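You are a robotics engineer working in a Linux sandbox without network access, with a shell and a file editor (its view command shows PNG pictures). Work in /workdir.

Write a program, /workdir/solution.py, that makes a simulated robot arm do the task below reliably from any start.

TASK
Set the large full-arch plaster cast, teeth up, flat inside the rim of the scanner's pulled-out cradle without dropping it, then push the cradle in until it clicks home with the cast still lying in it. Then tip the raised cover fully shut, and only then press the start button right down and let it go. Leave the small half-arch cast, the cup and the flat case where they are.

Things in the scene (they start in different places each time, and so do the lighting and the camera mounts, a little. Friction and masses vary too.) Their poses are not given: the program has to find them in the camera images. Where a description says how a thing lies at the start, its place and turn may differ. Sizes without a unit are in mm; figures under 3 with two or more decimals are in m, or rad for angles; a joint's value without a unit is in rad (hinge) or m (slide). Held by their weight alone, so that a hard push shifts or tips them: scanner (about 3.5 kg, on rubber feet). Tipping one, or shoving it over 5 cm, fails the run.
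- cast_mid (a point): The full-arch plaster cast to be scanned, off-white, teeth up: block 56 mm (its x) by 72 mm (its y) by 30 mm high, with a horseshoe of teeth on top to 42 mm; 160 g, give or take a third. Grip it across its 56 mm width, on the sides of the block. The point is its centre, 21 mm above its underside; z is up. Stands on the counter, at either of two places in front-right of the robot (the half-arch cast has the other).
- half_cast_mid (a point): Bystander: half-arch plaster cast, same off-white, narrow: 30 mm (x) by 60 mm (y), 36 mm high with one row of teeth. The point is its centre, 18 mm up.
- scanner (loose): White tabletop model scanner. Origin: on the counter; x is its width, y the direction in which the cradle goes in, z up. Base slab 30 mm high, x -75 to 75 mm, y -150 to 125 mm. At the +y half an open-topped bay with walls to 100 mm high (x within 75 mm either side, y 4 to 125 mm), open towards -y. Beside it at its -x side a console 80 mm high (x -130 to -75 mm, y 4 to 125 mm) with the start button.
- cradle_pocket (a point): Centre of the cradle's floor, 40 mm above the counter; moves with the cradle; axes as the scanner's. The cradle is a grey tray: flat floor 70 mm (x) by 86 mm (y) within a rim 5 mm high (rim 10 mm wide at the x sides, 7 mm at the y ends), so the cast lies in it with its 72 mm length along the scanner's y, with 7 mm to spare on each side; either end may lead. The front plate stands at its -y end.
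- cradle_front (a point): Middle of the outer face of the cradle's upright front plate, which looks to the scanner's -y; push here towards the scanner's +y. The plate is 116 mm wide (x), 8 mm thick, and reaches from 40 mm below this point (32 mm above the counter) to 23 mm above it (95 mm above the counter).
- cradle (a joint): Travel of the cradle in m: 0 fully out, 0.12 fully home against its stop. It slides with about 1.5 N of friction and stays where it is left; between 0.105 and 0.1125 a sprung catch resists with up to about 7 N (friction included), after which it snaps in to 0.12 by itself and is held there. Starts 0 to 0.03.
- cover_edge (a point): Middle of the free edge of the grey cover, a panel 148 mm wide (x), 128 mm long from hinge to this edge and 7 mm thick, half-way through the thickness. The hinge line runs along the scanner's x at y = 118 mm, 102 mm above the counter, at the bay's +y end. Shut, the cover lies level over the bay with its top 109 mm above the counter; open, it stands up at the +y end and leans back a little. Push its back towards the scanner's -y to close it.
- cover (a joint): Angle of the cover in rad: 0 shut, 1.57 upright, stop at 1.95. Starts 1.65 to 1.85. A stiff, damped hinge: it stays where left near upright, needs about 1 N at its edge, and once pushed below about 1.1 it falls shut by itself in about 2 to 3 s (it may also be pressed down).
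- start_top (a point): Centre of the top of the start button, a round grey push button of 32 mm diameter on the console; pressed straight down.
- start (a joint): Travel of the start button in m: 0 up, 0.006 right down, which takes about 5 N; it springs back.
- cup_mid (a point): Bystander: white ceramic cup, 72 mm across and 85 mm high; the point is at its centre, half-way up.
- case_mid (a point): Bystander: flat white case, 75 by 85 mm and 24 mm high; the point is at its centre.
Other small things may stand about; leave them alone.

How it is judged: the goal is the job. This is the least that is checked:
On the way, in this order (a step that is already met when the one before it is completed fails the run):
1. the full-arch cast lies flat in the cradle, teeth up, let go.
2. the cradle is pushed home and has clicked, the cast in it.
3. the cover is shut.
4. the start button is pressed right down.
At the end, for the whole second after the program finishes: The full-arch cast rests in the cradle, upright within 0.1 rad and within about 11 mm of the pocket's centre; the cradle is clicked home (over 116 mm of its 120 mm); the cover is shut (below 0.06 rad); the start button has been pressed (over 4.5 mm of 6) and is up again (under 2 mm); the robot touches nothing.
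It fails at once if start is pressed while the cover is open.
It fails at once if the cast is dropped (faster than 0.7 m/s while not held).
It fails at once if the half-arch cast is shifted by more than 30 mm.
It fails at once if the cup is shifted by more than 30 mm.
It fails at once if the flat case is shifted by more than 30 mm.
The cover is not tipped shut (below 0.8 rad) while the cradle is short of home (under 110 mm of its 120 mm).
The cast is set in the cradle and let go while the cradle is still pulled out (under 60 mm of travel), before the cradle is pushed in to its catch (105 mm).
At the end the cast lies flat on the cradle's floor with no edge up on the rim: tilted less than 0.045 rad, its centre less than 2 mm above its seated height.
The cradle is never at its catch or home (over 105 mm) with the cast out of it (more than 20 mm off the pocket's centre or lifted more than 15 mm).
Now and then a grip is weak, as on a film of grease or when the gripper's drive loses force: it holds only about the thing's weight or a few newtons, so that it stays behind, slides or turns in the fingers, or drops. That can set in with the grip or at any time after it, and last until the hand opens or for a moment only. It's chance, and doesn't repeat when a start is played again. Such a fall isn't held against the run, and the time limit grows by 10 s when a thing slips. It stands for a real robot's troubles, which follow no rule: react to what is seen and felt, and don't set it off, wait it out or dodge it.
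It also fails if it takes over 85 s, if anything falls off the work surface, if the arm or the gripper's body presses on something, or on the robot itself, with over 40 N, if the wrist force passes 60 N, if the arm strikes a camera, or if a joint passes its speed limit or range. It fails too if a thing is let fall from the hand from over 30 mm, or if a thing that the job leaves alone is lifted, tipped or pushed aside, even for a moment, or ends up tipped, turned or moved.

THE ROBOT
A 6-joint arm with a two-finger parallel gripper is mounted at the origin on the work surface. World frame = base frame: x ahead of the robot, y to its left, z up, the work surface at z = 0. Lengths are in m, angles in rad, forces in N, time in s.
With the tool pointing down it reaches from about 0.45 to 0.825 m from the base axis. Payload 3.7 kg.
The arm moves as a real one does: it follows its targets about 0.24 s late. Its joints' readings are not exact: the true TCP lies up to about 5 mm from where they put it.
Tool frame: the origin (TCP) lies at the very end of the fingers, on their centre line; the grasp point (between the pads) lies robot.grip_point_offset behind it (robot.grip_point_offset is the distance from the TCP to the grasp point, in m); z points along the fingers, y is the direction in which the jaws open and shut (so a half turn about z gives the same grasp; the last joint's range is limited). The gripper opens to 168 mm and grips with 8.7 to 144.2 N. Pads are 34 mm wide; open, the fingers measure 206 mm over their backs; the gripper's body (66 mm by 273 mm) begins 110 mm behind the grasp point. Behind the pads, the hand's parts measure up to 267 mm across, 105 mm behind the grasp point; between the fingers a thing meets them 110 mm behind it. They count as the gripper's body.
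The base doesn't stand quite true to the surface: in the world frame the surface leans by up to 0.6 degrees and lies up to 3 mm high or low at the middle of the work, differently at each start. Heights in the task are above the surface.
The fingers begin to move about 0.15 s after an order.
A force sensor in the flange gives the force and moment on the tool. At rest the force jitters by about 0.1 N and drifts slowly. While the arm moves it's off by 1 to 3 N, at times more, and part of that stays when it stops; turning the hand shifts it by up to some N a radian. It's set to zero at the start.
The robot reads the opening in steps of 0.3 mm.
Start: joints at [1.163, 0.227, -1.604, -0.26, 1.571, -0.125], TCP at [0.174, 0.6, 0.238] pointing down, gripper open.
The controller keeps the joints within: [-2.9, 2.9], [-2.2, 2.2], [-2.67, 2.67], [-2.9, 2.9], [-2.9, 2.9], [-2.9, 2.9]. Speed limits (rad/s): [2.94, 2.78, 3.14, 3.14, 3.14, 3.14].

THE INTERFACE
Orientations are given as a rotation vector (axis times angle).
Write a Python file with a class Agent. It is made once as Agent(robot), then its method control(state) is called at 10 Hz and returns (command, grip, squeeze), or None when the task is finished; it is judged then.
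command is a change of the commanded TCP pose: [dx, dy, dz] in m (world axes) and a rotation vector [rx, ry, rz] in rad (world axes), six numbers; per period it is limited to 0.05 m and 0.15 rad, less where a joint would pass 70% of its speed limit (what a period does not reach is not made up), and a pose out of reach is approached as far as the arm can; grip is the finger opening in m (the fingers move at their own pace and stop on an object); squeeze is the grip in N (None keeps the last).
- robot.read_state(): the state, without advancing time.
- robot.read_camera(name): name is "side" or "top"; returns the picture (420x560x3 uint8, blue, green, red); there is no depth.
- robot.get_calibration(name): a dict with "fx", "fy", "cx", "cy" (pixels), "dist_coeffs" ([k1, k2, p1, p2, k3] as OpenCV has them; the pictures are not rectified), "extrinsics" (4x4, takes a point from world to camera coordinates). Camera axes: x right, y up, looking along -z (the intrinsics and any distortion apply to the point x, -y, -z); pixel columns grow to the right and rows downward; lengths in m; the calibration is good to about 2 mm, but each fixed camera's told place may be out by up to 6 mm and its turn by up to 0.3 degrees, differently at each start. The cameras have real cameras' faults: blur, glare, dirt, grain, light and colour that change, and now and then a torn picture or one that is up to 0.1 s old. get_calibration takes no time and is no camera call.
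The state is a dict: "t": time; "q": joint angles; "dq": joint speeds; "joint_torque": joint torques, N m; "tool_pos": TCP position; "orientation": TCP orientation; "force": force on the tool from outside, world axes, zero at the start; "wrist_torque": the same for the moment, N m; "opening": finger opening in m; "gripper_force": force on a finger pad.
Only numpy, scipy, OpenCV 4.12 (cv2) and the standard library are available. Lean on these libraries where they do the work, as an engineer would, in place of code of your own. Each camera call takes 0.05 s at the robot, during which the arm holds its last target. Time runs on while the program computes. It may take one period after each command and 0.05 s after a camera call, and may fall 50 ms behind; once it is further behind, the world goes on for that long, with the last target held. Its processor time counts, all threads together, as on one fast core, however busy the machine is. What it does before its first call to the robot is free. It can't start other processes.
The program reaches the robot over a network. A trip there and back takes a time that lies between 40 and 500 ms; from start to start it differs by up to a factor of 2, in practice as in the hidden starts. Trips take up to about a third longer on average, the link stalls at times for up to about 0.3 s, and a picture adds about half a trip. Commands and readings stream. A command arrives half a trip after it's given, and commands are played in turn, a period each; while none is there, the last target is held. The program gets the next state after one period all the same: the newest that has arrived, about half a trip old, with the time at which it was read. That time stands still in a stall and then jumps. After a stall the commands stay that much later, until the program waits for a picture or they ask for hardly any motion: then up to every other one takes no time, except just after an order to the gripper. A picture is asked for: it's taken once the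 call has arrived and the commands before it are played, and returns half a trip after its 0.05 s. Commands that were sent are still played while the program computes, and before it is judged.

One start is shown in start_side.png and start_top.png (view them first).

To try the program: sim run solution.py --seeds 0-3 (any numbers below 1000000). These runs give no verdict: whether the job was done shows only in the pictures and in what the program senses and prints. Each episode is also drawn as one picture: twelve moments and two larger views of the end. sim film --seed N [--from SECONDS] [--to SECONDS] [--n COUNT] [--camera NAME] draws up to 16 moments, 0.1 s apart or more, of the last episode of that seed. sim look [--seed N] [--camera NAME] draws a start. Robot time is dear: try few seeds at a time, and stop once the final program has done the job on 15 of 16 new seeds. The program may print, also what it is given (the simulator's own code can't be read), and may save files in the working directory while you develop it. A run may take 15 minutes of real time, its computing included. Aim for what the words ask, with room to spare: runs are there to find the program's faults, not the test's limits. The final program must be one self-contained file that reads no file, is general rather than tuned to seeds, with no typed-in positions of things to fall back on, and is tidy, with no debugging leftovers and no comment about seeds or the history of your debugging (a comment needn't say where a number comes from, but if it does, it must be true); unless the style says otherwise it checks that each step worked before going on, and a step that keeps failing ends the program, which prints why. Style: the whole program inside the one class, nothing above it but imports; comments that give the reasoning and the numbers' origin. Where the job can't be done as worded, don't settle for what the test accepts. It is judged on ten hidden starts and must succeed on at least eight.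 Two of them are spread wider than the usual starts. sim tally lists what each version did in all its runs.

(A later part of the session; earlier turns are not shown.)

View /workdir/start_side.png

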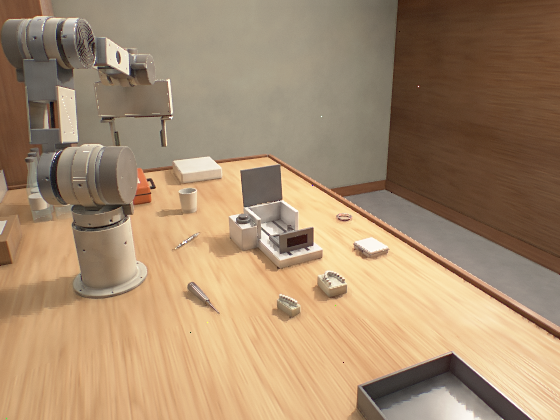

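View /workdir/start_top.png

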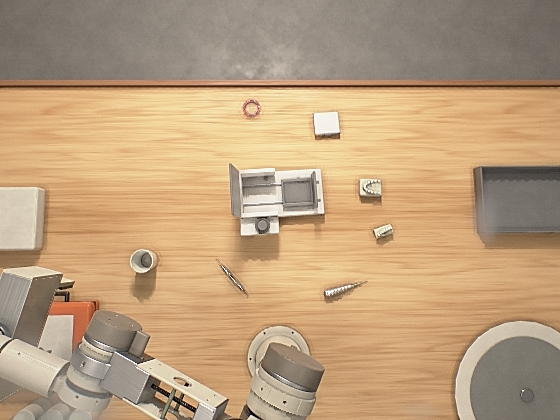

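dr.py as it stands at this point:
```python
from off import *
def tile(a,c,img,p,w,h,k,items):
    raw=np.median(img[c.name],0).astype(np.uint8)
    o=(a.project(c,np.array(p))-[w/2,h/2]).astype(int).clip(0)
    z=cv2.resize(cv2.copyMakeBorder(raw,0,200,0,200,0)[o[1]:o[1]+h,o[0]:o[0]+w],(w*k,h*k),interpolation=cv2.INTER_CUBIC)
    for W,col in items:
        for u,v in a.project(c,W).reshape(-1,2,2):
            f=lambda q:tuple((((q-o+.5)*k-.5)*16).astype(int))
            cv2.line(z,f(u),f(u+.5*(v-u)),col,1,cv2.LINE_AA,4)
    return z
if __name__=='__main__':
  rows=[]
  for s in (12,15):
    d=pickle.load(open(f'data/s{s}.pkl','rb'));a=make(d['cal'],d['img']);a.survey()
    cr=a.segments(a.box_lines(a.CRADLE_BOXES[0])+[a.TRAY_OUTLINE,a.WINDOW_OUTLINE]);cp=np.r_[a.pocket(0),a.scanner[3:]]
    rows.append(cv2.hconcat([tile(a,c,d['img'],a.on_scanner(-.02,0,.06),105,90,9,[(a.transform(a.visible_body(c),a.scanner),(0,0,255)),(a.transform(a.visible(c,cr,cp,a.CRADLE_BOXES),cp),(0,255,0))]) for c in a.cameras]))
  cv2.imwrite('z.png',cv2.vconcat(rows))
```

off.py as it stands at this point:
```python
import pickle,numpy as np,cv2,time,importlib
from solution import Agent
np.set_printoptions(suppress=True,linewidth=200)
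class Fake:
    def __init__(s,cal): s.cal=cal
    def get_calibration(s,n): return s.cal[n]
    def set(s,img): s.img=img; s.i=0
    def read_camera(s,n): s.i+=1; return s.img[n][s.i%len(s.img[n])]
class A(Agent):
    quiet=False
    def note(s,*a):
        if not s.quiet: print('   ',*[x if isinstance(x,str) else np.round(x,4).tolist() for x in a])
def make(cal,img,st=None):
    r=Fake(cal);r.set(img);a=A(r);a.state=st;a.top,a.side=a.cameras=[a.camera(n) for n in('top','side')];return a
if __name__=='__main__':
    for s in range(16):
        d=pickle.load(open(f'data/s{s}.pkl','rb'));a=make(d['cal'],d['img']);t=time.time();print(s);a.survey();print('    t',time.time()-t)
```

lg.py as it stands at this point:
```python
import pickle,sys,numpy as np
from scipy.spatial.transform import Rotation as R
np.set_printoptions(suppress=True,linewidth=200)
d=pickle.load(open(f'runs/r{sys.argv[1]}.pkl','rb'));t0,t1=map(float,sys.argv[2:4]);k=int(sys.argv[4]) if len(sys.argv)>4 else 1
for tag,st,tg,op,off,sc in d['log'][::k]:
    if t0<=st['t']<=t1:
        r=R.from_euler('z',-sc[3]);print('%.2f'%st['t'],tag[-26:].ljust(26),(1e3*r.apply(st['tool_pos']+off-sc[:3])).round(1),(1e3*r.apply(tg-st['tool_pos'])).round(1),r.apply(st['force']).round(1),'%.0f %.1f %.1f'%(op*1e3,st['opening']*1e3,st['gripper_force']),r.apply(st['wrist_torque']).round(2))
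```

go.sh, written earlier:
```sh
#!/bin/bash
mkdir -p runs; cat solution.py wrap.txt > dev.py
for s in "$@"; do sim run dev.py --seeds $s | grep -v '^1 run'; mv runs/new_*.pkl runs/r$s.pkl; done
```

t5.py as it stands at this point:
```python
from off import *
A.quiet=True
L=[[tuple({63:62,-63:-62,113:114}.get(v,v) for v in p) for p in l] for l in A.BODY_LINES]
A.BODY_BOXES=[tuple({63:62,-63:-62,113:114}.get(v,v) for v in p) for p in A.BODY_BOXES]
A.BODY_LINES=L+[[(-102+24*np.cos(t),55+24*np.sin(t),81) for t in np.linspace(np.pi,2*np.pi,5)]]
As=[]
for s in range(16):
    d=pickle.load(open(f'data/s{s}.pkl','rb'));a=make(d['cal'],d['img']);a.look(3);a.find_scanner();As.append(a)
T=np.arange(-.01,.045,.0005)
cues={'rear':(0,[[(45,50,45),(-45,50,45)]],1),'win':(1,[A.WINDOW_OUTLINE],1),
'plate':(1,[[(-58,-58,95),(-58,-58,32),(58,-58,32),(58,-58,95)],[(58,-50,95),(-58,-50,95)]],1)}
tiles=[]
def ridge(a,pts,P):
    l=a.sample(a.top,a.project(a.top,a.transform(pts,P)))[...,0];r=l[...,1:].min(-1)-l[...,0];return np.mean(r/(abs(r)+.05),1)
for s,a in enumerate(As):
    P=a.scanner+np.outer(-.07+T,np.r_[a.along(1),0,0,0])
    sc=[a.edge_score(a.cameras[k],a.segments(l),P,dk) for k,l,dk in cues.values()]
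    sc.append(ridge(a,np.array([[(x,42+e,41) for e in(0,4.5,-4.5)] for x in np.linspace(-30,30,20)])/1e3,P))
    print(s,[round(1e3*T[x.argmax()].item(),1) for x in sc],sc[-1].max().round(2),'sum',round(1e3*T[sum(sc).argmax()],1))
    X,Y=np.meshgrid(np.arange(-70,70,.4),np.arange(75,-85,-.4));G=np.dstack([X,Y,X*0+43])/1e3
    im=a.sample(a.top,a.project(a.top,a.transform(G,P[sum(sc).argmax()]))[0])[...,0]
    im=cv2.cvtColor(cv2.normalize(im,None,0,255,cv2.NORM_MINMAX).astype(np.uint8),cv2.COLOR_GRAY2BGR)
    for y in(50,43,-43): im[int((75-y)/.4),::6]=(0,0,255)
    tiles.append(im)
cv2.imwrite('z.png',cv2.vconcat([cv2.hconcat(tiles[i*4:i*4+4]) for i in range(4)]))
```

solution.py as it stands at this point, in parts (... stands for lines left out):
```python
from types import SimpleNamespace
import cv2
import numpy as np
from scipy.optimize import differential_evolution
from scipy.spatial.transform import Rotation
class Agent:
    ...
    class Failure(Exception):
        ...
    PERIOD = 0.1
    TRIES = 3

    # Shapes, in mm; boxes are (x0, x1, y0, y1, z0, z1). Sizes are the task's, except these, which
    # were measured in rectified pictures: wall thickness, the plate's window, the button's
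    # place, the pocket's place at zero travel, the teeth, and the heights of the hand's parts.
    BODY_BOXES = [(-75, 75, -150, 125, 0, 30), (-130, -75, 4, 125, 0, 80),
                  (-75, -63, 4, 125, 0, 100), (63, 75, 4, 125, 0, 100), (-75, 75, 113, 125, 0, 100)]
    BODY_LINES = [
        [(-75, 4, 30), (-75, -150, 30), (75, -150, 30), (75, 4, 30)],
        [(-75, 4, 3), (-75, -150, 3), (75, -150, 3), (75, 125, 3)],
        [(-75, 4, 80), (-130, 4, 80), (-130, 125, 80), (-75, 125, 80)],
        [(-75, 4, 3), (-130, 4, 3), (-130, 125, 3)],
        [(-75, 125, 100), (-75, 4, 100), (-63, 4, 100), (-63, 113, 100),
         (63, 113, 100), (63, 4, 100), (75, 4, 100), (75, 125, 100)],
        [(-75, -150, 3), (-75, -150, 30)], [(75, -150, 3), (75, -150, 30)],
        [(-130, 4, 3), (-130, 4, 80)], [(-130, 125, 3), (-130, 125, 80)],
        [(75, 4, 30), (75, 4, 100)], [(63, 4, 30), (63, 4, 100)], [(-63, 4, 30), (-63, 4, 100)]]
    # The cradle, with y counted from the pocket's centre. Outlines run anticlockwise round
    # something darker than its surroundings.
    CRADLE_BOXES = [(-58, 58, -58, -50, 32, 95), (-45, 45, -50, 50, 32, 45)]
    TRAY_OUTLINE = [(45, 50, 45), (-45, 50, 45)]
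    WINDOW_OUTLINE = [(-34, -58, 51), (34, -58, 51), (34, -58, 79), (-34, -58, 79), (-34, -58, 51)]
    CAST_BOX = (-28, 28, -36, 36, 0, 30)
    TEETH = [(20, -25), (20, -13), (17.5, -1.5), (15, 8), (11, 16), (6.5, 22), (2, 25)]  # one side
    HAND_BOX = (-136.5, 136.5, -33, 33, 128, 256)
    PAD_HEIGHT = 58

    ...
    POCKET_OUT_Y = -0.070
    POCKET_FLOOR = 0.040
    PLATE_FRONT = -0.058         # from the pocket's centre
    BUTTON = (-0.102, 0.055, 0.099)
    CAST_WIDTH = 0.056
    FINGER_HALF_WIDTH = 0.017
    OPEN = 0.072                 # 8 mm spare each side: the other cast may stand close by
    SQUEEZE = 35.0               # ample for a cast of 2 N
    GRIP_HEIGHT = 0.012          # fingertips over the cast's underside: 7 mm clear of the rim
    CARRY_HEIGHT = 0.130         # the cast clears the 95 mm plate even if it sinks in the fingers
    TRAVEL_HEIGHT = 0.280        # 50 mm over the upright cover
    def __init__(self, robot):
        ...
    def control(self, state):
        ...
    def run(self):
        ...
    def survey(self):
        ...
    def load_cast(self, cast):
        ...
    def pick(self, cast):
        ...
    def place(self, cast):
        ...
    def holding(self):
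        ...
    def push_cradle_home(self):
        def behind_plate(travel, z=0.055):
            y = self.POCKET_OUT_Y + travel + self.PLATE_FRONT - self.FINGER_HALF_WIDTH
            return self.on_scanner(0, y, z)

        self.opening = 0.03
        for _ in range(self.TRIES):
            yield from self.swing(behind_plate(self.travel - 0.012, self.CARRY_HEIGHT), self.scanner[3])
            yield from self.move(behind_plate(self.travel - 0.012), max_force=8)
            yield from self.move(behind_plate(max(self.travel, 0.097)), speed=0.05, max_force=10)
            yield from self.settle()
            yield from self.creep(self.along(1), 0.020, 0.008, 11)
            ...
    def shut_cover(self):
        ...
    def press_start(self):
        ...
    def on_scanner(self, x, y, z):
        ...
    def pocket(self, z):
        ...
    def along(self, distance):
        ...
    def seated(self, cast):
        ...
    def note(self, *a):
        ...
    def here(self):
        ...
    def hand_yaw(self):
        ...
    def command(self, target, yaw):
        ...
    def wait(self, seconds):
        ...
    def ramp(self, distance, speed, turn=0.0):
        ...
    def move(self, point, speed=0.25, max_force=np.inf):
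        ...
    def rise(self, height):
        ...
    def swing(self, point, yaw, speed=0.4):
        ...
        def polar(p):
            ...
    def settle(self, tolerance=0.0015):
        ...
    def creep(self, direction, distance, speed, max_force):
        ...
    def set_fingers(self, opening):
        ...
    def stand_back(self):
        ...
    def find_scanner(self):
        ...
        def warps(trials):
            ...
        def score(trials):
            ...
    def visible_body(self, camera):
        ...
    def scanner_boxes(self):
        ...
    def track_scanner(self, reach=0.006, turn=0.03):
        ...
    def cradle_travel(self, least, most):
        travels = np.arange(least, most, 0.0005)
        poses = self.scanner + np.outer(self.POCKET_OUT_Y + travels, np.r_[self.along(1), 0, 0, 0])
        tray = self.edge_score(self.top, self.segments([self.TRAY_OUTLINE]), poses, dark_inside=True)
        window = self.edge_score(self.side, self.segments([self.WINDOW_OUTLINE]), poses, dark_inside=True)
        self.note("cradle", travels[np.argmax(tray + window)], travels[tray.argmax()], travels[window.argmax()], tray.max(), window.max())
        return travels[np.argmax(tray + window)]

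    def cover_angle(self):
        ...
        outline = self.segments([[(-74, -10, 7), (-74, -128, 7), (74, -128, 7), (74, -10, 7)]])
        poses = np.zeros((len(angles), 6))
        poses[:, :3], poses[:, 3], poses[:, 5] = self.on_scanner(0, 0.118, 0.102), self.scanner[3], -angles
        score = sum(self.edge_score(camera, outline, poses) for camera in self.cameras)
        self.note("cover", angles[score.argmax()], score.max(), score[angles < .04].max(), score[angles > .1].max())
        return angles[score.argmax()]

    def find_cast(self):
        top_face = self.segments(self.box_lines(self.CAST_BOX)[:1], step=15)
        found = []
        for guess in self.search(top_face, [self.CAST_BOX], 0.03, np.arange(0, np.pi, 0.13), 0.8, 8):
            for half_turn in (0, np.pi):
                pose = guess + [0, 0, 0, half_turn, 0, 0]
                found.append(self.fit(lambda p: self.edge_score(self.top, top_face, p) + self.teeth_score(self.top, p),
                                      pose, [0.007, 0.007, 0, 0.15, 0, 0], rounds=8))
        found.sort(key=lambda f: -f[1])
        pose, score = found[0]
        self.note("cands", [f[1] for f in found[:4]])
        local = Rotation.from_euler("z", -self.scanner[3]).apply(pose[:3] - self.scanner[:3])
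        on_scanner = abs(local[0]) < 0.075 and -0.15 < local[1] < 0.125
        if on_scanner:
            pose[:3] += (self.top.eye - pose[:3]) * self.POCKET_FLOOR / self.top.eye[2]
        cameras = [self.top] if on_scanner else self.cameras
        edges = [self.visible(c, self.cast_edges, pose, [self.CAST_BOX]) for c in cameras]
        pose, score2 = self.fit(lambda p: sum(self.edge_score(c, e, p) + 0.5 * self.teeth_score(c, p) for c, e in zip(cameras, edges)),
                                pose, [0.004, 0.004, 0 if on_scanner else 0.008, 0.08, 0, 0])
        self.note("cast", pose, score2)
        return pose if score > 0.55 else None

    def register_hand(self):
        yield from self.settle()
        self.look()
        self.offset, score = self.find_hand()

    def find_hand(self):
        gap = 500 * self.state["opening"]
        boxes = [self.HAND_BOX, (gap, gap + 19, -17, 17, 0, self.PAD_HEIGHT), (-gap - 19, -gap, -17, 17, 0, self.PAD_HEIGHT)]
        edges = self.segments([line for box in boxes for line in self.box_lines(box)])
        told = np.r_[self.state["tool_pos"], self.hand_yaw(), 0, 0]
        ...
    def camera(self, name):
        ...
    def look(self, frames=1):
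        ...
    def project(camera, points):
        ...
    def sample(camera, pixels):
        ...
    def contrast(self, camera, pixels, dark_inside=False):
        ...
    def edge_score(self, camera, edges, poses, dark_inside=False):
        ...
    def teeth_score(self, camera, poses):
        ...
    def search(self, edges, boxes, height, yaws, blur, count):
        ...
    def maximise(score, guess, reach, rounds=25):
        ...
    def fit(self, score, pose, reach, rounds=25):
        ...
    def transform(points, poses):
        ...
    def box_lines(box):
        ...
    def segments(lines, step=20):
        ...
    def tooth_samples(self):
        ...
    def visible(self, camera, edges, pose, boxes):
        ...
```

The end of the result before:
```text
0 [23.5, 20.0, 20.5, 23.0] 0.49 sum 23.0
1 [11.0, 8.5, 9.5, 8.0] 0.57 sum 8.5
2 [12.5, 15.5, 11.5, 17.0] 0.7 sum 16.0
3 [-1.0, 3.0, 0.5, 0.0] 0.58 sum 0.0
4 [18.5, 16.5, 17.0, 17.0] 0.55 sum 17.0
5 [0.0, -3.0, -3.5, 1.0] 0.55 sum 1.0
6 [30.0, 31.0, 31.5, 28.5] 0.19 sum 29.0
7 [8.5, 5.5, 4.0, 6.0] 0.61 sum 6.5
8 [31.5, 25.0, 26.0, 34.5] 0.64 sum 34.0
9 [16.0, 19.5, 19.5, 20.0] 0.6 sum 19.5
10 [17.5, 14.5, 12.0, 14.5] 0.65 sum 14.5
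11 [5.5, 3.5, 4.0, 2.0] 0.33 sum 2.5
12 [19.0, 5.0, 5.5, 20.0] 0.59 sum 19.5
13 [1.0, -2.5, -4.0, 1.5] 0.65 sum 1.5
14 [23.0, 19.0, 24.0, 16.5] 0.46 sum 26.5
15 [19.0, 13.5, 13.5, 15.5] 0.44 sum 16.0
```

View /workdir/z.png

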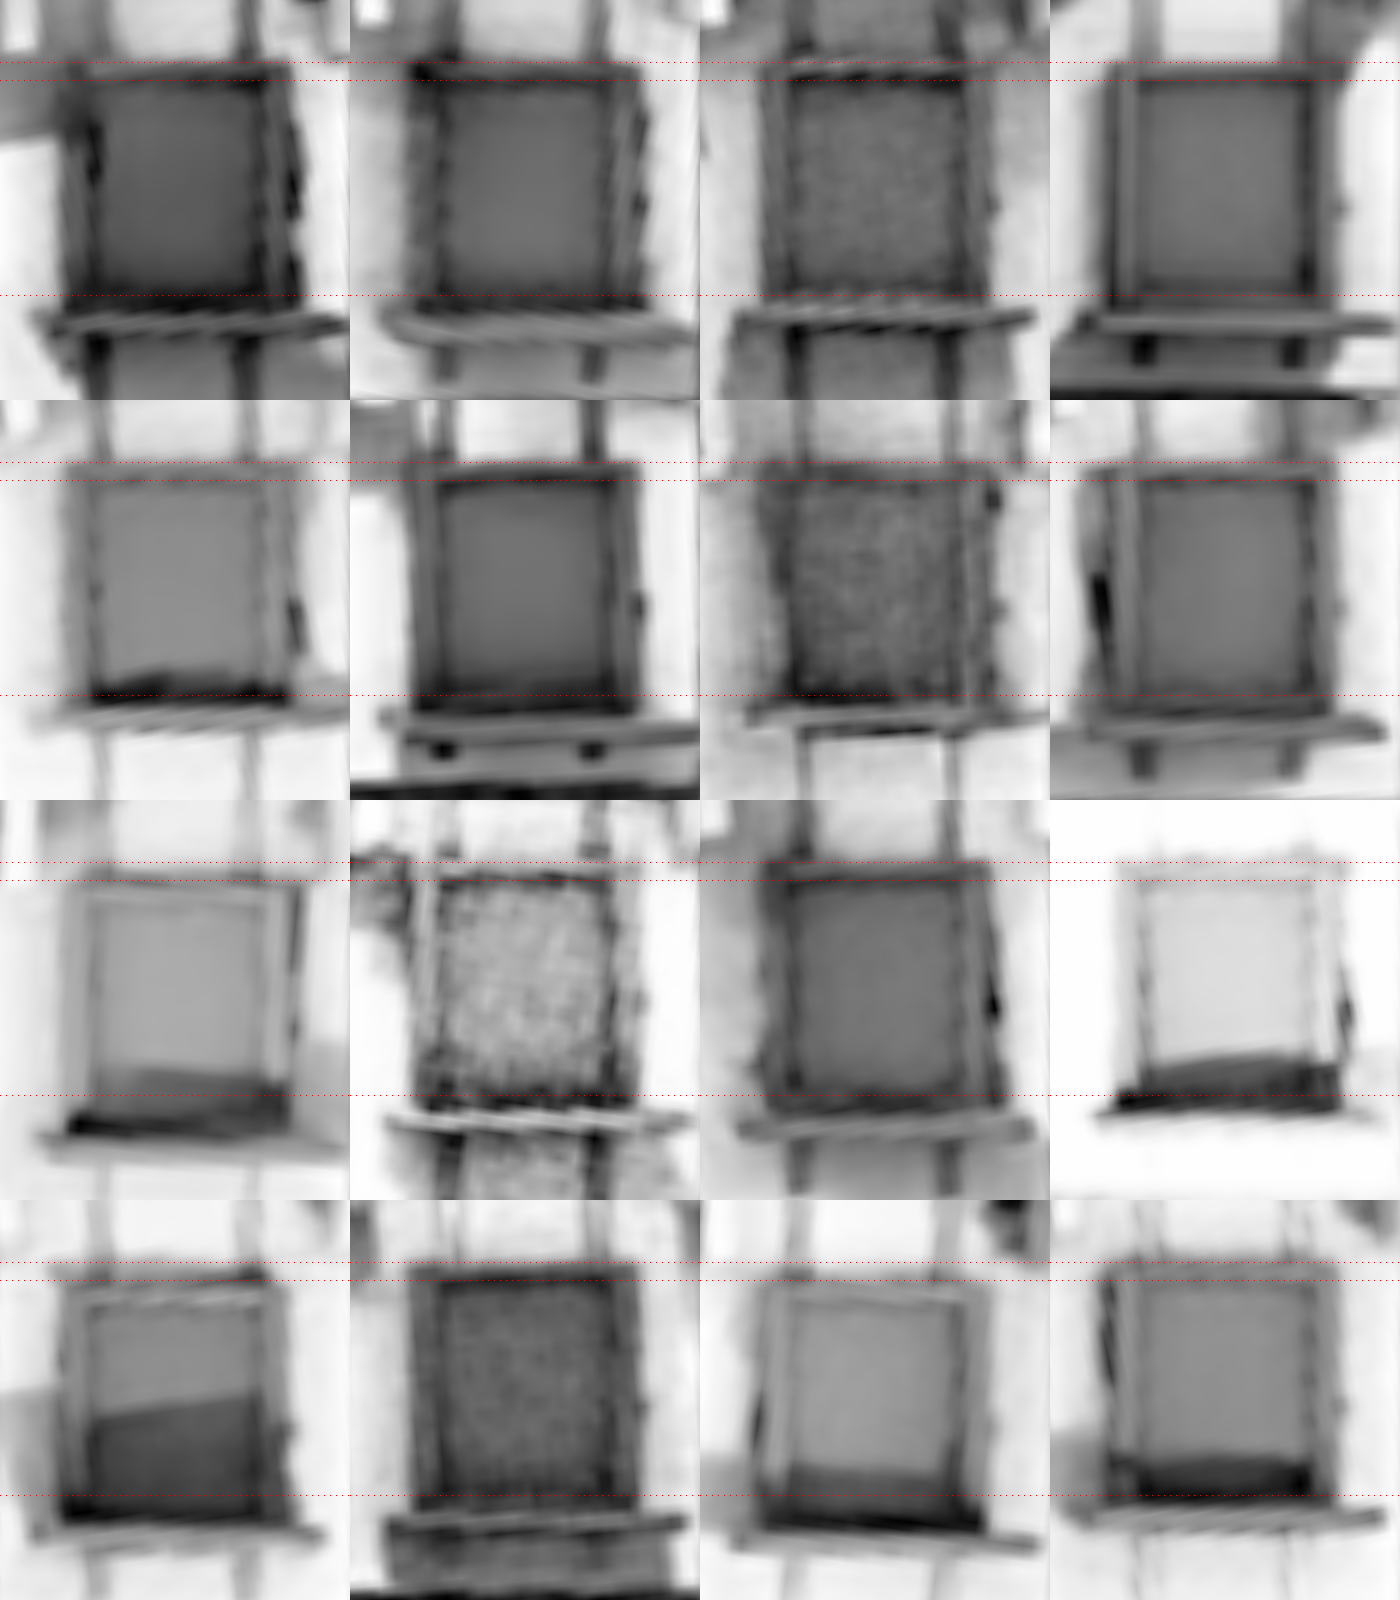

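```bash
cd /workdir; python3 - <<'E'
s=open('t5.py').read()
s=s.replace("'rear':(0,[[(45,50,45),(-45,50,45)]],1)","'pin':(0,[[(-45,-50,95),(45,-50,95)]],1)").replace("sum(sc)","(sc[0]+sc[1]+.3*sc[3])").replace("'sum',","'sum',round(1e3*T[(sc[0]+sc[1]).argmax()],1),")
open('t5.py','w').write(s)
E
python3 t5.py
cat > t6.py <<'E'
from dr import *
d=pickle.load(open(f'runs/r1.pkl','rb'));a=make(d['cal'],d['looks'][0]['img']);a.survey()
rows=[]
for l in d['looks'][1:3]:
    a.robot.set(l['img']);a.state=l['st'];a.look();off,_=a.find_hand();gap=500*a.state['opening']
    boxes = [a.HAND_BOX, (gap, gap + 19, -17, 17, 0, a.PAD_HEIGHT), (-gap - 19, -gap, -17, 17, 0, a.PAD_HEIGHT)]
    E=a.segments([line for box in boxes for line in a.box_lines(box)]);p=np.r_[a.state['tool_pos']+off,a.hand_yaw(),0,0]
    rows.append(cv2.hconcat([tile(a,c,l['img'],p[:3]+[0,0,.13 if c is a.side else .2],135,135,7,[(a.transform(a.visible(c,E,p,boxes),p),(0,0,255))]) for c in a.cameras]))
cv2.imwrite('z.png',cv2.vconcat(rows))
E
python3 t6.py
```

View /workdir/z.png

```text
0 [24.0, 20.0, 20.5, 23.0] 0.49 sum 24.0 23.5
1 [13.0, 8.5, 9.5, 8.0] 0.57 sum 12.0 10.0
2 [18.5, 15.5, 11.5, 17.0] 0.7 sum 18.5 17.5
3 [1.0, 3.0, 0.5, 0.0] 0.58 sum 1.5 0.5
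4 [17.5, 16.5, 17.0, 17.0] 0.55 sum 17.5 17.0
5 [4.5, -3.0, -3.5, 1.0] 0.55 sum 3.5 2.5
6 [16.5, 31.0, 31.5, 28.5] 0.19 sum 29.5 29.0
7 [7.0, 5.5, 4.0, 6.0] 0.61 sum 7.0 6.5
8 [26.5, 25.0, 26.0, 34.5] 0.64 sum 26.0 24.5
9 [22.0, 19.5, 19.5, 20.0] 0.6 sum 22.0 21.0
10 [17.0, 14.5, 12.0, 14.5] 0.65 sum 16.5 15.5
11 [4.0, 3.5, 4.0, 2.0] 0.33 sum 4.0 3.0
12 [10.0, 5.0, 5.5, 20.0] 0.59 sum 9.5 8.5
13 [2.0, -2.5, -4.0, 1.5] 0.65 sum 1.5 1.5
14 [18.5, 19.0, 24.0, 16.5] 0.46 sum 18.5 17.5
15 [15.5, 13.5, 13.5, 15.5] 0.44 sum 15.5 15.5
    track [0.5843, 0.0454, 0.0, 0.1852, 0.0, 0.0] 0.6502
    scanner [0.5843, 0.0454, 0.0, 0.1852, 0.0, 0.0] 0.6502 0.4935 [3.7467, 2.9254, 0.0142]
    cradle 0.009 0.0105 0.0075 0.5030999779701233 0.7174000144004822
    cands [1.3572, 0.877, 0.8607, 0.8132]
    cast [0.3972, -0.35, -0.0008, 5.7729, 0.0, 0.0] 1.6488
    hand [-0.0078, 0.0094, 0.0018] 0.9556
    hand [-0.0044, 0.0098, -0.0009] 0.9853
```

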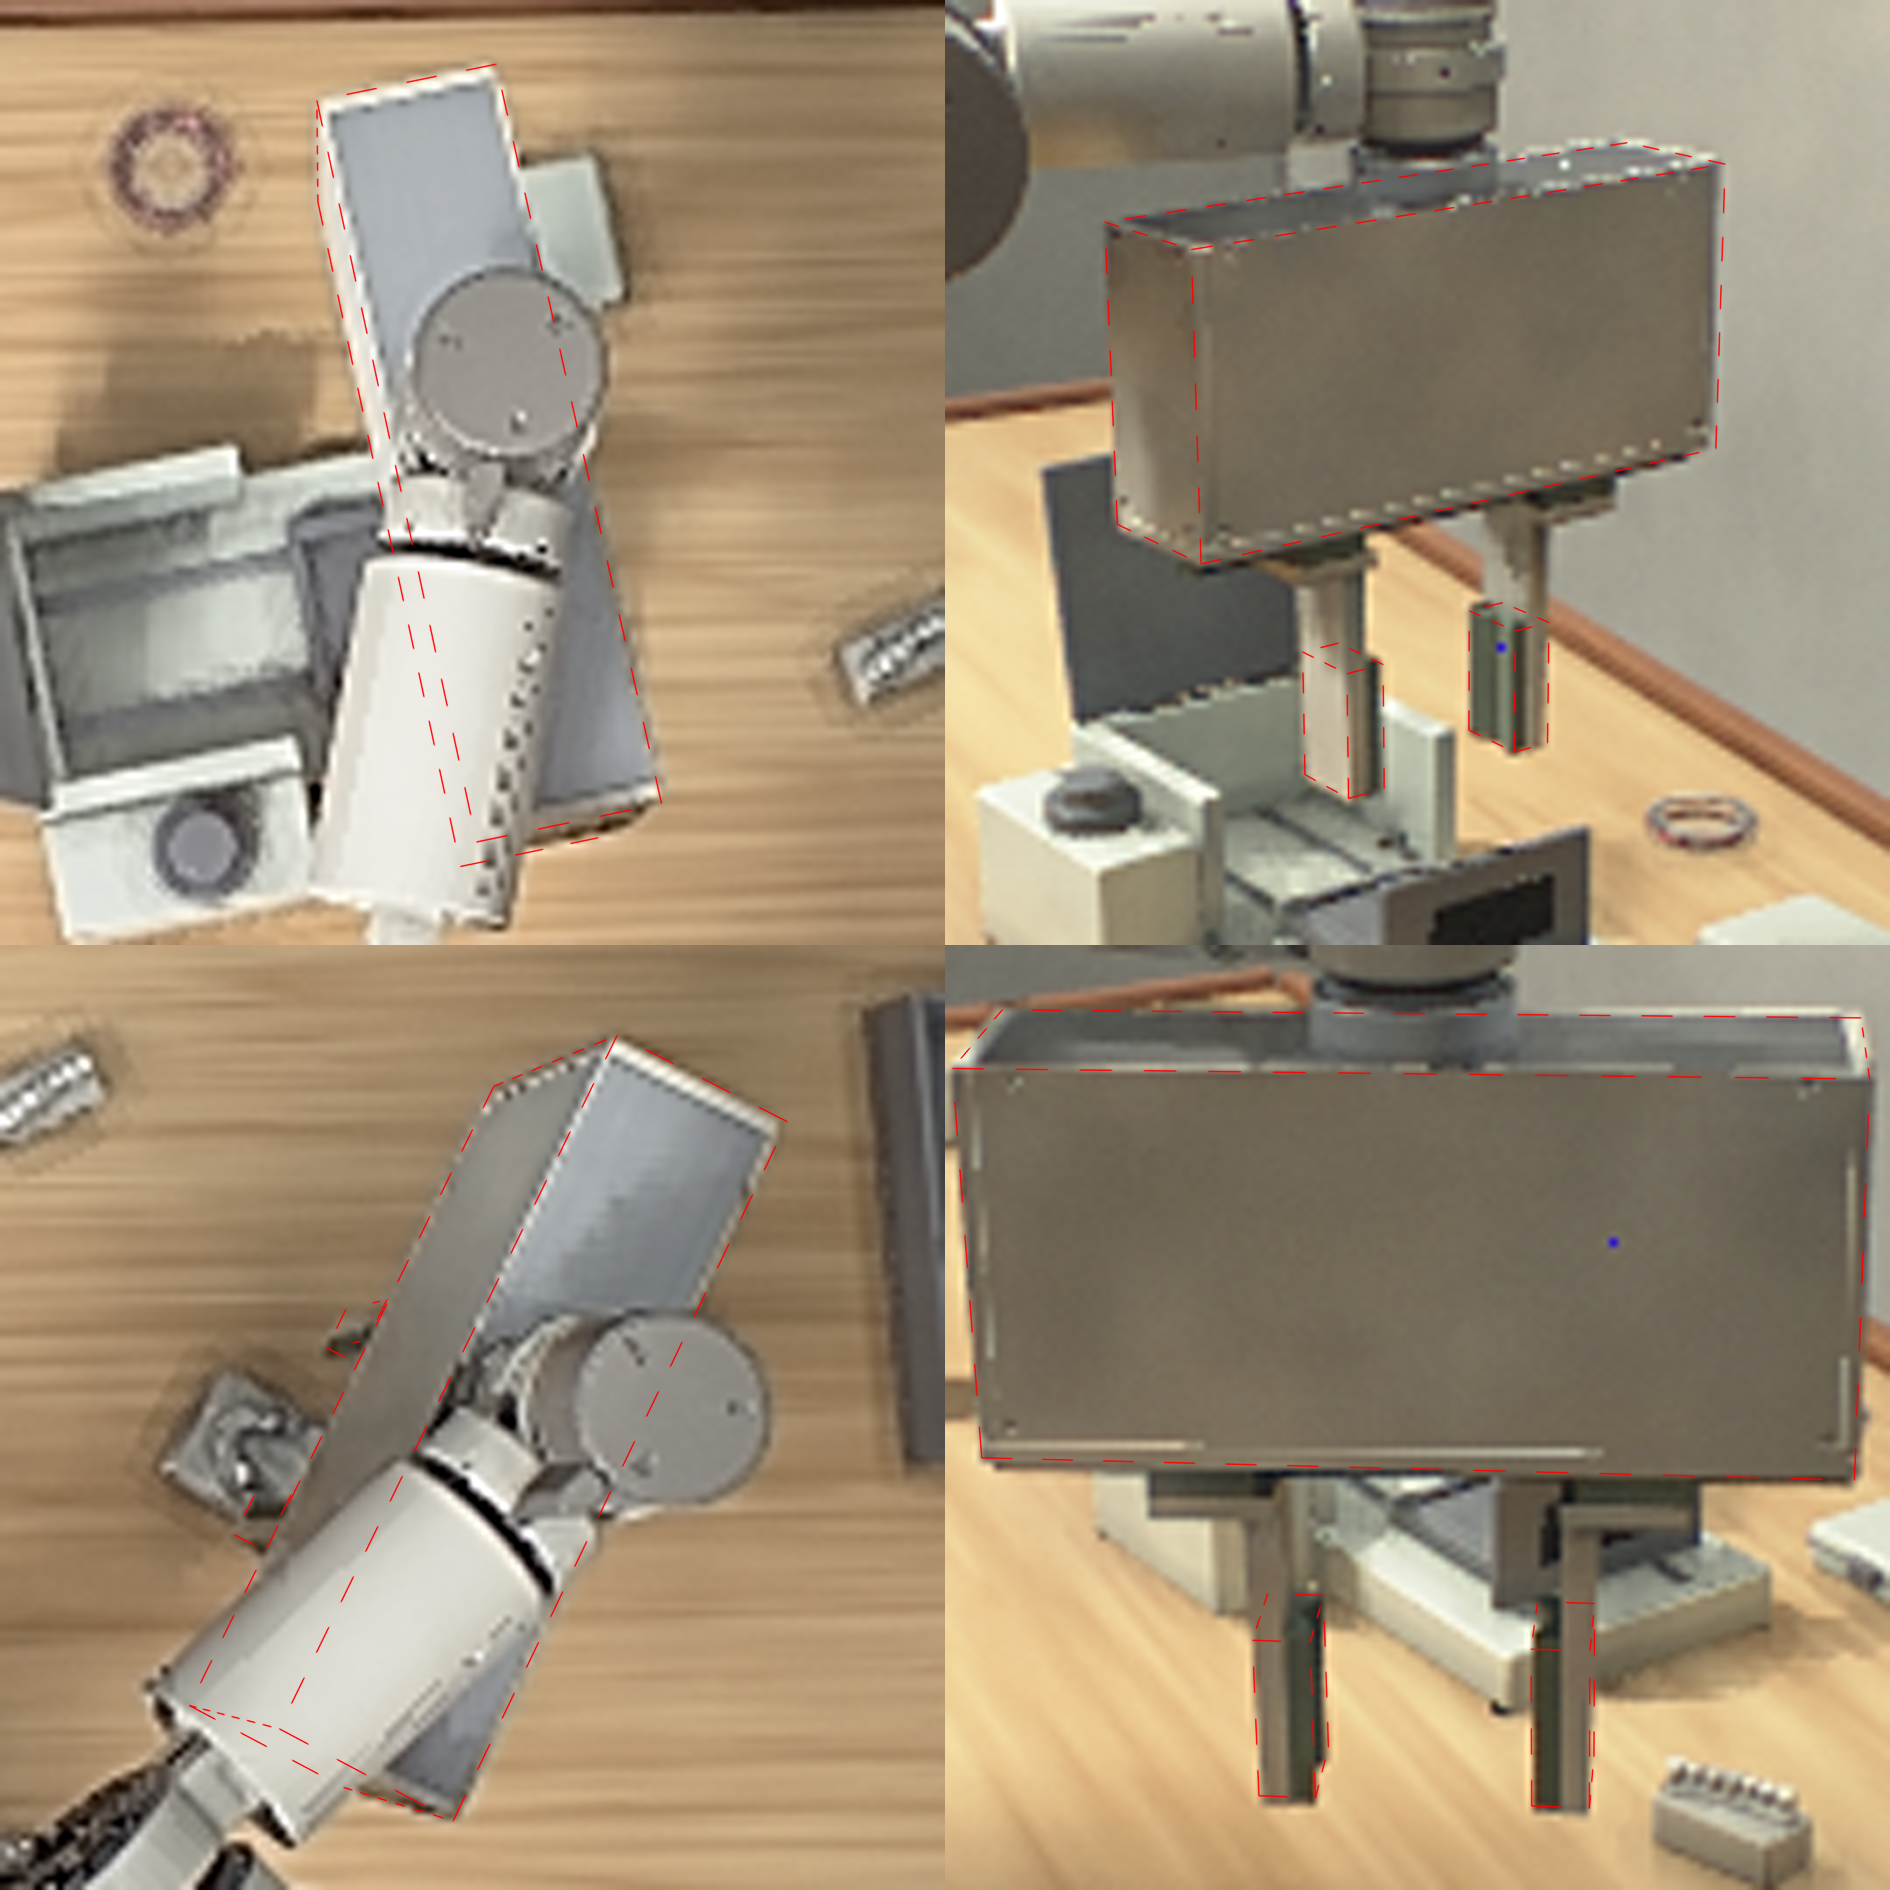

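```bash
cd /workdir; python3 - <<'E'
s=open('solution.py').read()
s=s.replace("(-75, -63, 4","(-75, -62, 4").replace("(63, 75, 4","(62, 75, 4").replace("63, 4,","62, 4,").replace("63, 113","62, 114").replace("75, 113, 125","75, 114, 125")
s=s.replace("TRAY_OUTLINE = [(45, 50, 45), (-45, 50, 45)]","PLATE_INNER_EDGE = [(-45, -49, 95), (45, -49, 95)]").replace("TRAY_OUTLINE","PLATE_INNER_EDGE")
s=s.replace("self.along(1), 0.020, 0.008, 11)","self.along(1), 0.022, 0.008, 20)")
a=s.index("    def find_cast(self):");b=s.index("    def register_hand")
s=s[:a]+'''    def find_cast(self):
        top_face = self.segments(self.box_lines(self.CAST_BOX)[:1], step=15)

        def from_above(poses):
            return self.edge_score(self.top, top_face, poses) + self.teeth_score(self.top, poses)

        rough = [self.fit(from_above, guess + [0, 0, 0, half_turn, 0, 0], [0.007, 0.007, 0, 0.15, 0, 0], rounds=8)
                 for guess in self.search(top_face, [self.CAST_BOX], 0.03, np.arange(0, np.pi, 0.13), 0.8, 8)
                 for half_turn in (0, np.pi)]
        rough.sort(key=lambda found: -found[1])
        fine = [self.refine_cast(pose) for pose, _ in rough[:4]]
        pose, score = max(fine, key=lambda found: found[1])
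        self.note("cands", [f[1] for f in rough[:4]], [f[1] for f in fine])
        self.note("cast", pose, score)
        return pose if score > 0.55 else None

    def refine_cast(self, pose):
        local = Rotation.from_euler("z", -self.scanner[3]).apply(pose[:3] - self.scanner[:3])
        on_scanner = abs(local[0]) < 0.075 and -0.15 < local[1] < 0.125
        if on_scanner:
            pose[:3] += (self.top.eye - pose[:3]) * self.POCKET_FLOOR / self.top.eye[2]
        cameras = [self.top] if on_scanner else self.cameras
        edges = [self.visible(c, self.cast_edges, pose, [self.CAST_BOX]) for c in cameras]
        return self.fit(lambda p: np.mean([self.edge_score(c, e, p) + 0.7 * self.teeth_score(c, p) for c, e in zip(cameras, edges)], axis=0),
                        pose, [0.004, 0.004, 0 if on_scanner else 0.008, 0.08, 0, 0], rounds=15)

'''+s[b:]
open('solution.py','w').write(s)
E
python3 off.py | grep -E "cands|cast|  t "; ./go.sh 1; python3 lg.py 1 26 30
```

```text
    cands [1.4102, 0.9274, 0.837, 0.7672] [1.0175, 0.6927, 0.6627, 0.5362]
    cast [0.493, -0.2091, 0.0001, 0.966, 0.0, 0.0] 1.0175
    t 1.4938349723815918
    cands [1.3574, 0.8747, 0.8609, 0.8163] [0.9091, 0.5307, 0.4739, 0.4382]
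    cast [0.3974, -0.35, -0.0003, 5.7696, 0.0, 0.0] 0.9091
    t 1.484072208404541
    cands [1.3077, 0.8879, 0.8776, 0.8652] [0.9794, 0.53, 0.4992, 0.4607]
    cast [0.4799, -0.4067, -0.0019, 6.1204, 0.0, 0.0] 0.9794
    t 1.4537873268127441
    cands [1.3446, 0.9102, 0.91, 0.8784] [1.0058, 0.5218, 0.5352, 0.692]
    cast [0.4833, -0.2217, 0.0018, 5.5567, 0.0, 0.0] 1.0058
    t 1.4853432178497314
    cands [1.3501, 1.0374, 0.9168, 0.8852] [0.9056, 0.6243, 0.6021, 0.6544]
    cast [0.5566, -0.3385, 0.0027, 6.1631, 0.0, 0.0] 0.9056
    t 1.4634747505187988
    cands [1.3033, 0.8744, 0.8547, 0.7506] [0.9003, 0.6674, 0.5137, 0.6545]
    cast [0.5295, -0.2245, -0.0004, 0.6642, 0.0, 0.0] 0.9003
    t 1.4452967643737793
    cands [1.3436, 0.9126, 0.892, 0.8735] [0.9763, 0.7665, 0.7053, 0.5287]
    cast [0.5648, -0.2166, 0.0052, 5.5483, 0.0, 0.0] 0.9763
    t 1.417785406112671
    cands [1.3618, 1.0395, 0.9273, 0.9257] [0.8782, 0.6215, 0.613, 0.6478]
    cast [0.6236, -0.2894, 0.0033, 6.2302, 0.0, 0.0] 0.8782
    t 1.4836370944976807
    cands [1.307, 0.9689, 0.9243, 0.8591] [0.9069, 0.5533, 0.5526, 0.6855]
    cast [0.5635, -0.2694, 0.0039, 6.2201, 0.0, 0.0] 0.9069
    t 1.458803415298462
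    cands [0.963, 0.791, 0.7564, 0.7188] [0.8081, 0.443, 0.635, 0.4363]
    cast [0.6182, -0.2087, 0.0032, 6.0056, 0.0, 0.0] 0.8081
    t 1.479905128479004
    cands [1.3327, 1.0565, 0.8569, 0.8469] [0.9638, 0.5739, 0.5415, 0.5925]
    cast [0.6365, -0.3248, 0.0019, 0.8433, 0.0, 0.0] 0.9638
    t 1.4749157428741455
    cands [0.7809, 0.6837, 0.645, 0.6424] [0.4593, 0.6835, 0.4552, 0.5629]
    cast [0.4869, -0.2203, 0.0041, 0.0965, 0.0, 0.0] 0.6835
    t 1.4689974784851074
    cands [1.3133, 0.9382, 0.9367, 0.9355] [0.9604, 0.6435, 0.5378, 0.5551]
    cast [0.6503, -0.2242, 0.0008, 0.8716, 0.0, 0.0] 0.9604
    t 1.4705853462219238
    cands [1.4071, 0.8239, 0.8136, 0.7792] [0.9956, 0.6634, 0.4978, 0.5166]
    cast [0.4736, -0.2048, 0.0006, 0.6703, 0.0, 0.0] 0.9956
    t 1.4550554752349854
    cands [1.3722, 1.1243, 1.001, 0.911] [1.0282, 0.6268, 0.5291, 0.543]
    cast [0.4954, -0.2064, 0.0031, 0.4203, 0.0, 0.0] 1.0282
    t 1.439213752746582
    cands [1.2501, 1.0047, 0.9932, 0.9767] [0.9117, 0.6823, 0.6009, 0.6262]
    cast [0.6317, -0.292, 0.001, 0.9467, 0.0, 0.0] 0.9117
    t 1.4496824741363525
seed 1: ran (45.01 s, 1.14 s of it while the program computed)
  peaks (forces smoothed over 0.04 s; joint_speed as a share of its limit): {'wrist_N': 45.12, 'joint_speed': 0.28}
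  printed:
    0.0 track [0.5843, 0.0448, 0.0, 0.183, 0.0, 0.0] 0.6509
    0.0 scanner [0.5843, 0.0448, 0.0, 0.183, 0.0, 0.0] 0.6509 0.4976 [3.7723, 2.8604, 0.0179]
    0.0 cradle 0.011 0.012 0.0085 0.5860000252723694 0.7128000259399414
    0.0 cands [1.3572, 0.877, 0.8607, 0.8132] [0.9135, 0.5295, 0.4719, 0.4369]
    0.0 cast [0.3975, -0.3501, -0.0005, 5.7688, 0.0, 0.0] 0.9135
    6.8 hand [-0.0084, 0.0096, 0.0022] 0.9467
    9.2 hand [-0.004, 0.0098, -0.001] 0.9741
    18.3 contact [0.5952, -0.0131, 0.0545]
    20.9 track [0.5844, 0.0447, 0.0, 0.1791, 0.0, 0.0] 0.6754
    20.9 cradle 0.012 0.013 0.009 0.7429999709129333 0.7253999710083008
    20.9 cands [1.4777, 0.9053, 0.8909, 0.8785] [1.281, 0.4784, 0.8619, 0.5245]
    20.9 cast [0.5955, -0.0152, 0.04, 0.1513, 0.0, 0.0] 1.281
    20.9 seat [0.0003, -0.003, 0.0] [0.0057, 0.0033]
    31.2 track [0.5843, 0.045, 0.0, 0.1789, 0.0, 0.0] 0.6898
    31.2 cradle 0.1195 0.1195 0.1195 0.7486000061035156 0.7294999957084656
    37.8 cover 0.01 0.9994999766349792 0.9994999766349792 0.6607999801635742
    42.3 contact [0.4746, 0.0812, 0.1016]
    Done: cast loaded, cradle home, cover shut, start pressed.
seed 1 drawn, picture: /workdir/pics/film_21_1.png
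26.05 push_cradle_home/creep     [  0.1 -44.7  55.5] [-0.1  3.1 -0.5] [-2.4  3.4  0.6] 30 30.1 0.8 [-0.37 -0.31 -0.16]
26.15 push_cradle_home/creep     [  0.1 -43.9  55.5] [-0.1  3.1 -0.5] [-3.4  3.7  0.1] 30 30.1 0.8 [-0.36 -0.29 -0.17]
26.25 push_cradle_home/creep     [  0.1 -43.1  55.5] [-0.1  3.1 -0.5] [-2.8  3.8 -0. ] 30 30.1 0.8 [-0.37 -0.29 -0.16]
26.35 push_cradle_home/creep     [  0.1 -42.3  55.5] [-0.1  3.1 -0.5] [-2.8  3.6  0.2] 30 30.1 0.8 [-0.37 -0.28 -0.15]
26.45 push_cradle_home/creep     [  0.1 -41.5  55.5] [-0.1  3.1 -0.5] [-3.5  3.6  0.2] 30 30.1 0.8 [-0.37 -0.27 -0.16]
26.55 push_cradle_home/creep     [  0.1 -40.7  55.5] [-0.1  3.1 -0.5] [-3.3  3.3  0.1] 30 30.1 0.8 [-0.37 -0.26 -0.15]
26.65 push_cradle_home/creep     [  0.1 -40.3  55.5] [-0.1  3.5 -0.5] [-2.4  0.5 -0.4] 30 30.1 2.3 [-1.14 -0.44 -0.26]
26.75 push_cradle_home/creep     [  0.  -40.1  55.6] [-0.   4.1 -0.6] [-1.6 -1.4 -2. ] 30 30.1 3.2 [-1.58 -0.67 -0.33]
26.85 push_cradle_home/creep     [ -0.  -39.9  55.7] [ 0.   4.4 -0.7] [-0.2 -3.9 -2.7] 30 30.1 4.5 [-2.27 -0.94 -0.42]
26.95 push_cradle_home/creep     [ -0.1 -39.5  55.7] [ 0.1  4.4 -0.7] [ 0.6 -4.7 -3.6] 30 30.1 5.1 [-2.49 -1.1  -0.46]
27.05 push_cradle_home/creep     [ -0.1 -39.3  55.8] [ 0.1  4.4 -0.8] [ 1.6 -7.3 -4.8] 30 30.1 6.2 [-3.12 -1.35 -0.53]
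27.15 push_cradle_home/creep     [ -0.1 -38.6  55.8] [ 0.1  4.4 -0.8] [ 1.4 -7.8 -5. ] 30 30.1 6.3 [-3.14 -1.29 -0.54]
27.25 push_cradle_home/creep     [ -0.2 -38.5  55.8] [ 0.2  4.4 -0.8] [ 2.3 -8.8 -5.8] 30 30.1 6.9 [-3.45 -1.51 -0.58]
27.35 push_cradle_home/creep     [ -0.2 -37.9  55.7] [ 0.2  4.4 -0.7] [ 1.6 -4.7 -3.7] 30 30.1 5.1 [-2.5  -1.35 -0.47]
27.45 push_cradle_home/creep     [ -0.2 -37.4  55.8] [ 0.2  4.4 -0.8] [ 1.7 -7.5 -5.4] 30 30.1 6.6 [-3.25 -1.32 -0.55]
27.55 push_cradle_home/creep     [ -0.2 -37.3  55.8] [ 0.2  4.4 -0.8] [ 2.2 -8.7 -5.6] 30 30.1 6.9 [-3.47 -1.46 -0.58]
27.65 push_cradle_home/creep     [ -0.2 -37.1  55.8] [ 0.2  4.4 -0.8] [ 2.2 -5.7 -6.2] 30 30.1 4.8 [-2.56 -1.44 -0.46]
27.75 push_cradle_home/creep     [ -0.2 -36.   55.7] [ 0.2  4.1 -0.7] [ 1.2 -5.5 -3.9] 30 30.1 5.6 [-2.78 -1.25 -0.49]
27.85 push_cradle_home/creep     [ -0.2 -35.7  55.8] [ 0.2  4.4 -0.8] [ 1.7 -7.  -4.6] 30 30.1 6.4 [-3.19 -1.33 -0.54]
27.95 push_cradle_home/creep     [ -0.2 -35.7  55.8] [ 0.2  4.4 -0.8] [ 1.9 -7.7 -5.2] 30 30.1 6.6 [-3.32 -1.39 -0.56]
28.05 push_cradle_home/creep     [ -0.1 -34.2  55.6] [ 0.1  3.7 -0.6] [-2.5  1.5 -0.3] 30 30.1 1.8 [-0.88 -0.28 -0.21]
28.15 push_cradle_home/creep     [  0.1 -32.2  55.5] [-0.1  2.6 -0.5] [-4.3  4.8  0.4] 30 30.1 0.5 [-0.22  0.08 -0.12]
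28.25 push_cradle_home/creep     [  0.1 -31.   55.4] [-0.1  2.2 -0.4] [-4.1  5.3 -0.3] 30 30.1 0.0 [ 0.03  0.   -0.08]
28.35 push_cradle_home/creep     [  0.2 -30.5  55.4] [-0.2  2.5 -0.4] [-3.7  5.1 -0.1] 30 30.1 0.0 [-0.02  0.01 -0.09]
28.45 push_cradle_home/creep     [  0.1 -30.   55.5] [-0.1  2.8 -0.5] [-4.2  4.9  0. ] 30 30.1 0.0 [-0.01  0.01 -0.09]
28.55 push_cradle_home/creep     [  0.1 -29.4  55.5] [-0.1  2.9 -0.5] [-4.4  4.8 -0.2] 30 30.1 0.0 [-0.01  0.01 -0.09]
28.65 push_cradle_home/creep     [  0.1 -28.6  55.4] [-0.1  2.6 -0.4] [-4.6  5.1 -0.1] 30 30.1 0.0 [-0.    0.01 -0.09]
28.75 push_cradle_home/creep     [  0.  -27.8  55.4] [-0.   1.8 -0.4] [-4.2  5.1 -0.3] 30 30.1 0.0 [ 0.01  0.01 -0.1 ]
28.85 push_cradle_home/creep     [  0.  -27.   55.4] [-0.   1.  -0.4] [-4.3  5.4 -0.5] 30 30.1 0.0 [ 0.    0.01 -0.09]
28.95 push_cradle_home/move      [  0.1 -26.4  55.5] [-0.1 -3.4 -0.5] [-4.   5.8 -0.5] 30 30.1 0.0 [ 0.02  0.01 -0.09]
29.05 push_cradle_home/move      [  0.1 -25.9  55.5] [ -0.1 -12.1  -0.5] [-3.7  5.7 -0.4] 30 30.1 0.0 [ 0.    0.01 -0.09]
29.15 push_cradle_home/move      [  0.1 -25.9  55.5] [ -0.1 -20.4  -0.5] [-3.6  5.8 -0.4] 30 30.1 0.0 [-0.    0.01 -0.08]
29.25 push_cradle_home/move      [  0.  -26.4  55.5] [ -0.  -23.6  -0.5] [-4.1  6.8 -0.3] 30 30.1 0.0 [ 0.1  -0.01 -0.1 ]
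29.35 _home/stand_back/rise/move [  0.1 -30.2  55.9] [ -0.1 -19.8   4.7] [-4.4  6.4  0.1] 30 30.1 0.0 [ 0.09  0.01 -0.1 ]
29.45 _home/stand_back/rise/move [  0.4 -37.1  56.1] [ -0.4 -12.9  18.3] [-4.1  5.8  0.4] 30 30.1 0.0 [-0.01  0.01 -0.09]
29.55 _home/stand_back/rise/move [  0.1 -43.9  55.8] [-0.1 -6.1 36.7] [-3.7  5.4 -0.2] 30 30.1 0.0 [-0.1  -0.01 -0.09]
29.65 _home/stand_back/rise/move [ -0.9 -47.5  56.2] [ 0.9 -2.5 54.3] [-4.4  5.1 -1.2] 30 30.1 0.0 [-0.09  0.   -0.1 ]
29.75 _home/stand_back/rise/move [ -1.6 -48.5  61.5] [ 1.6 -1.5 62.9] [-4.5  5.6 -2.1] 30 30.1 0.0 [-0.02  0.02 -0.09]
29.85 _home/stand_back/rise/move [ -0.8 -49.1  74.3] [ 0.8 -0.9 55.7] [-3.7  5.4 -1.2] 30 30.1 0.0 [ 0.   -0.   -0.09]
29.95 adle_home/stand_back/swing [  0.3 -49.5  90.9] [ 0.6 -5.3 41.7] [-3.2  5.5 -0.8] 30 30.1 0.0 [ 0.    0.   -0.09]
```

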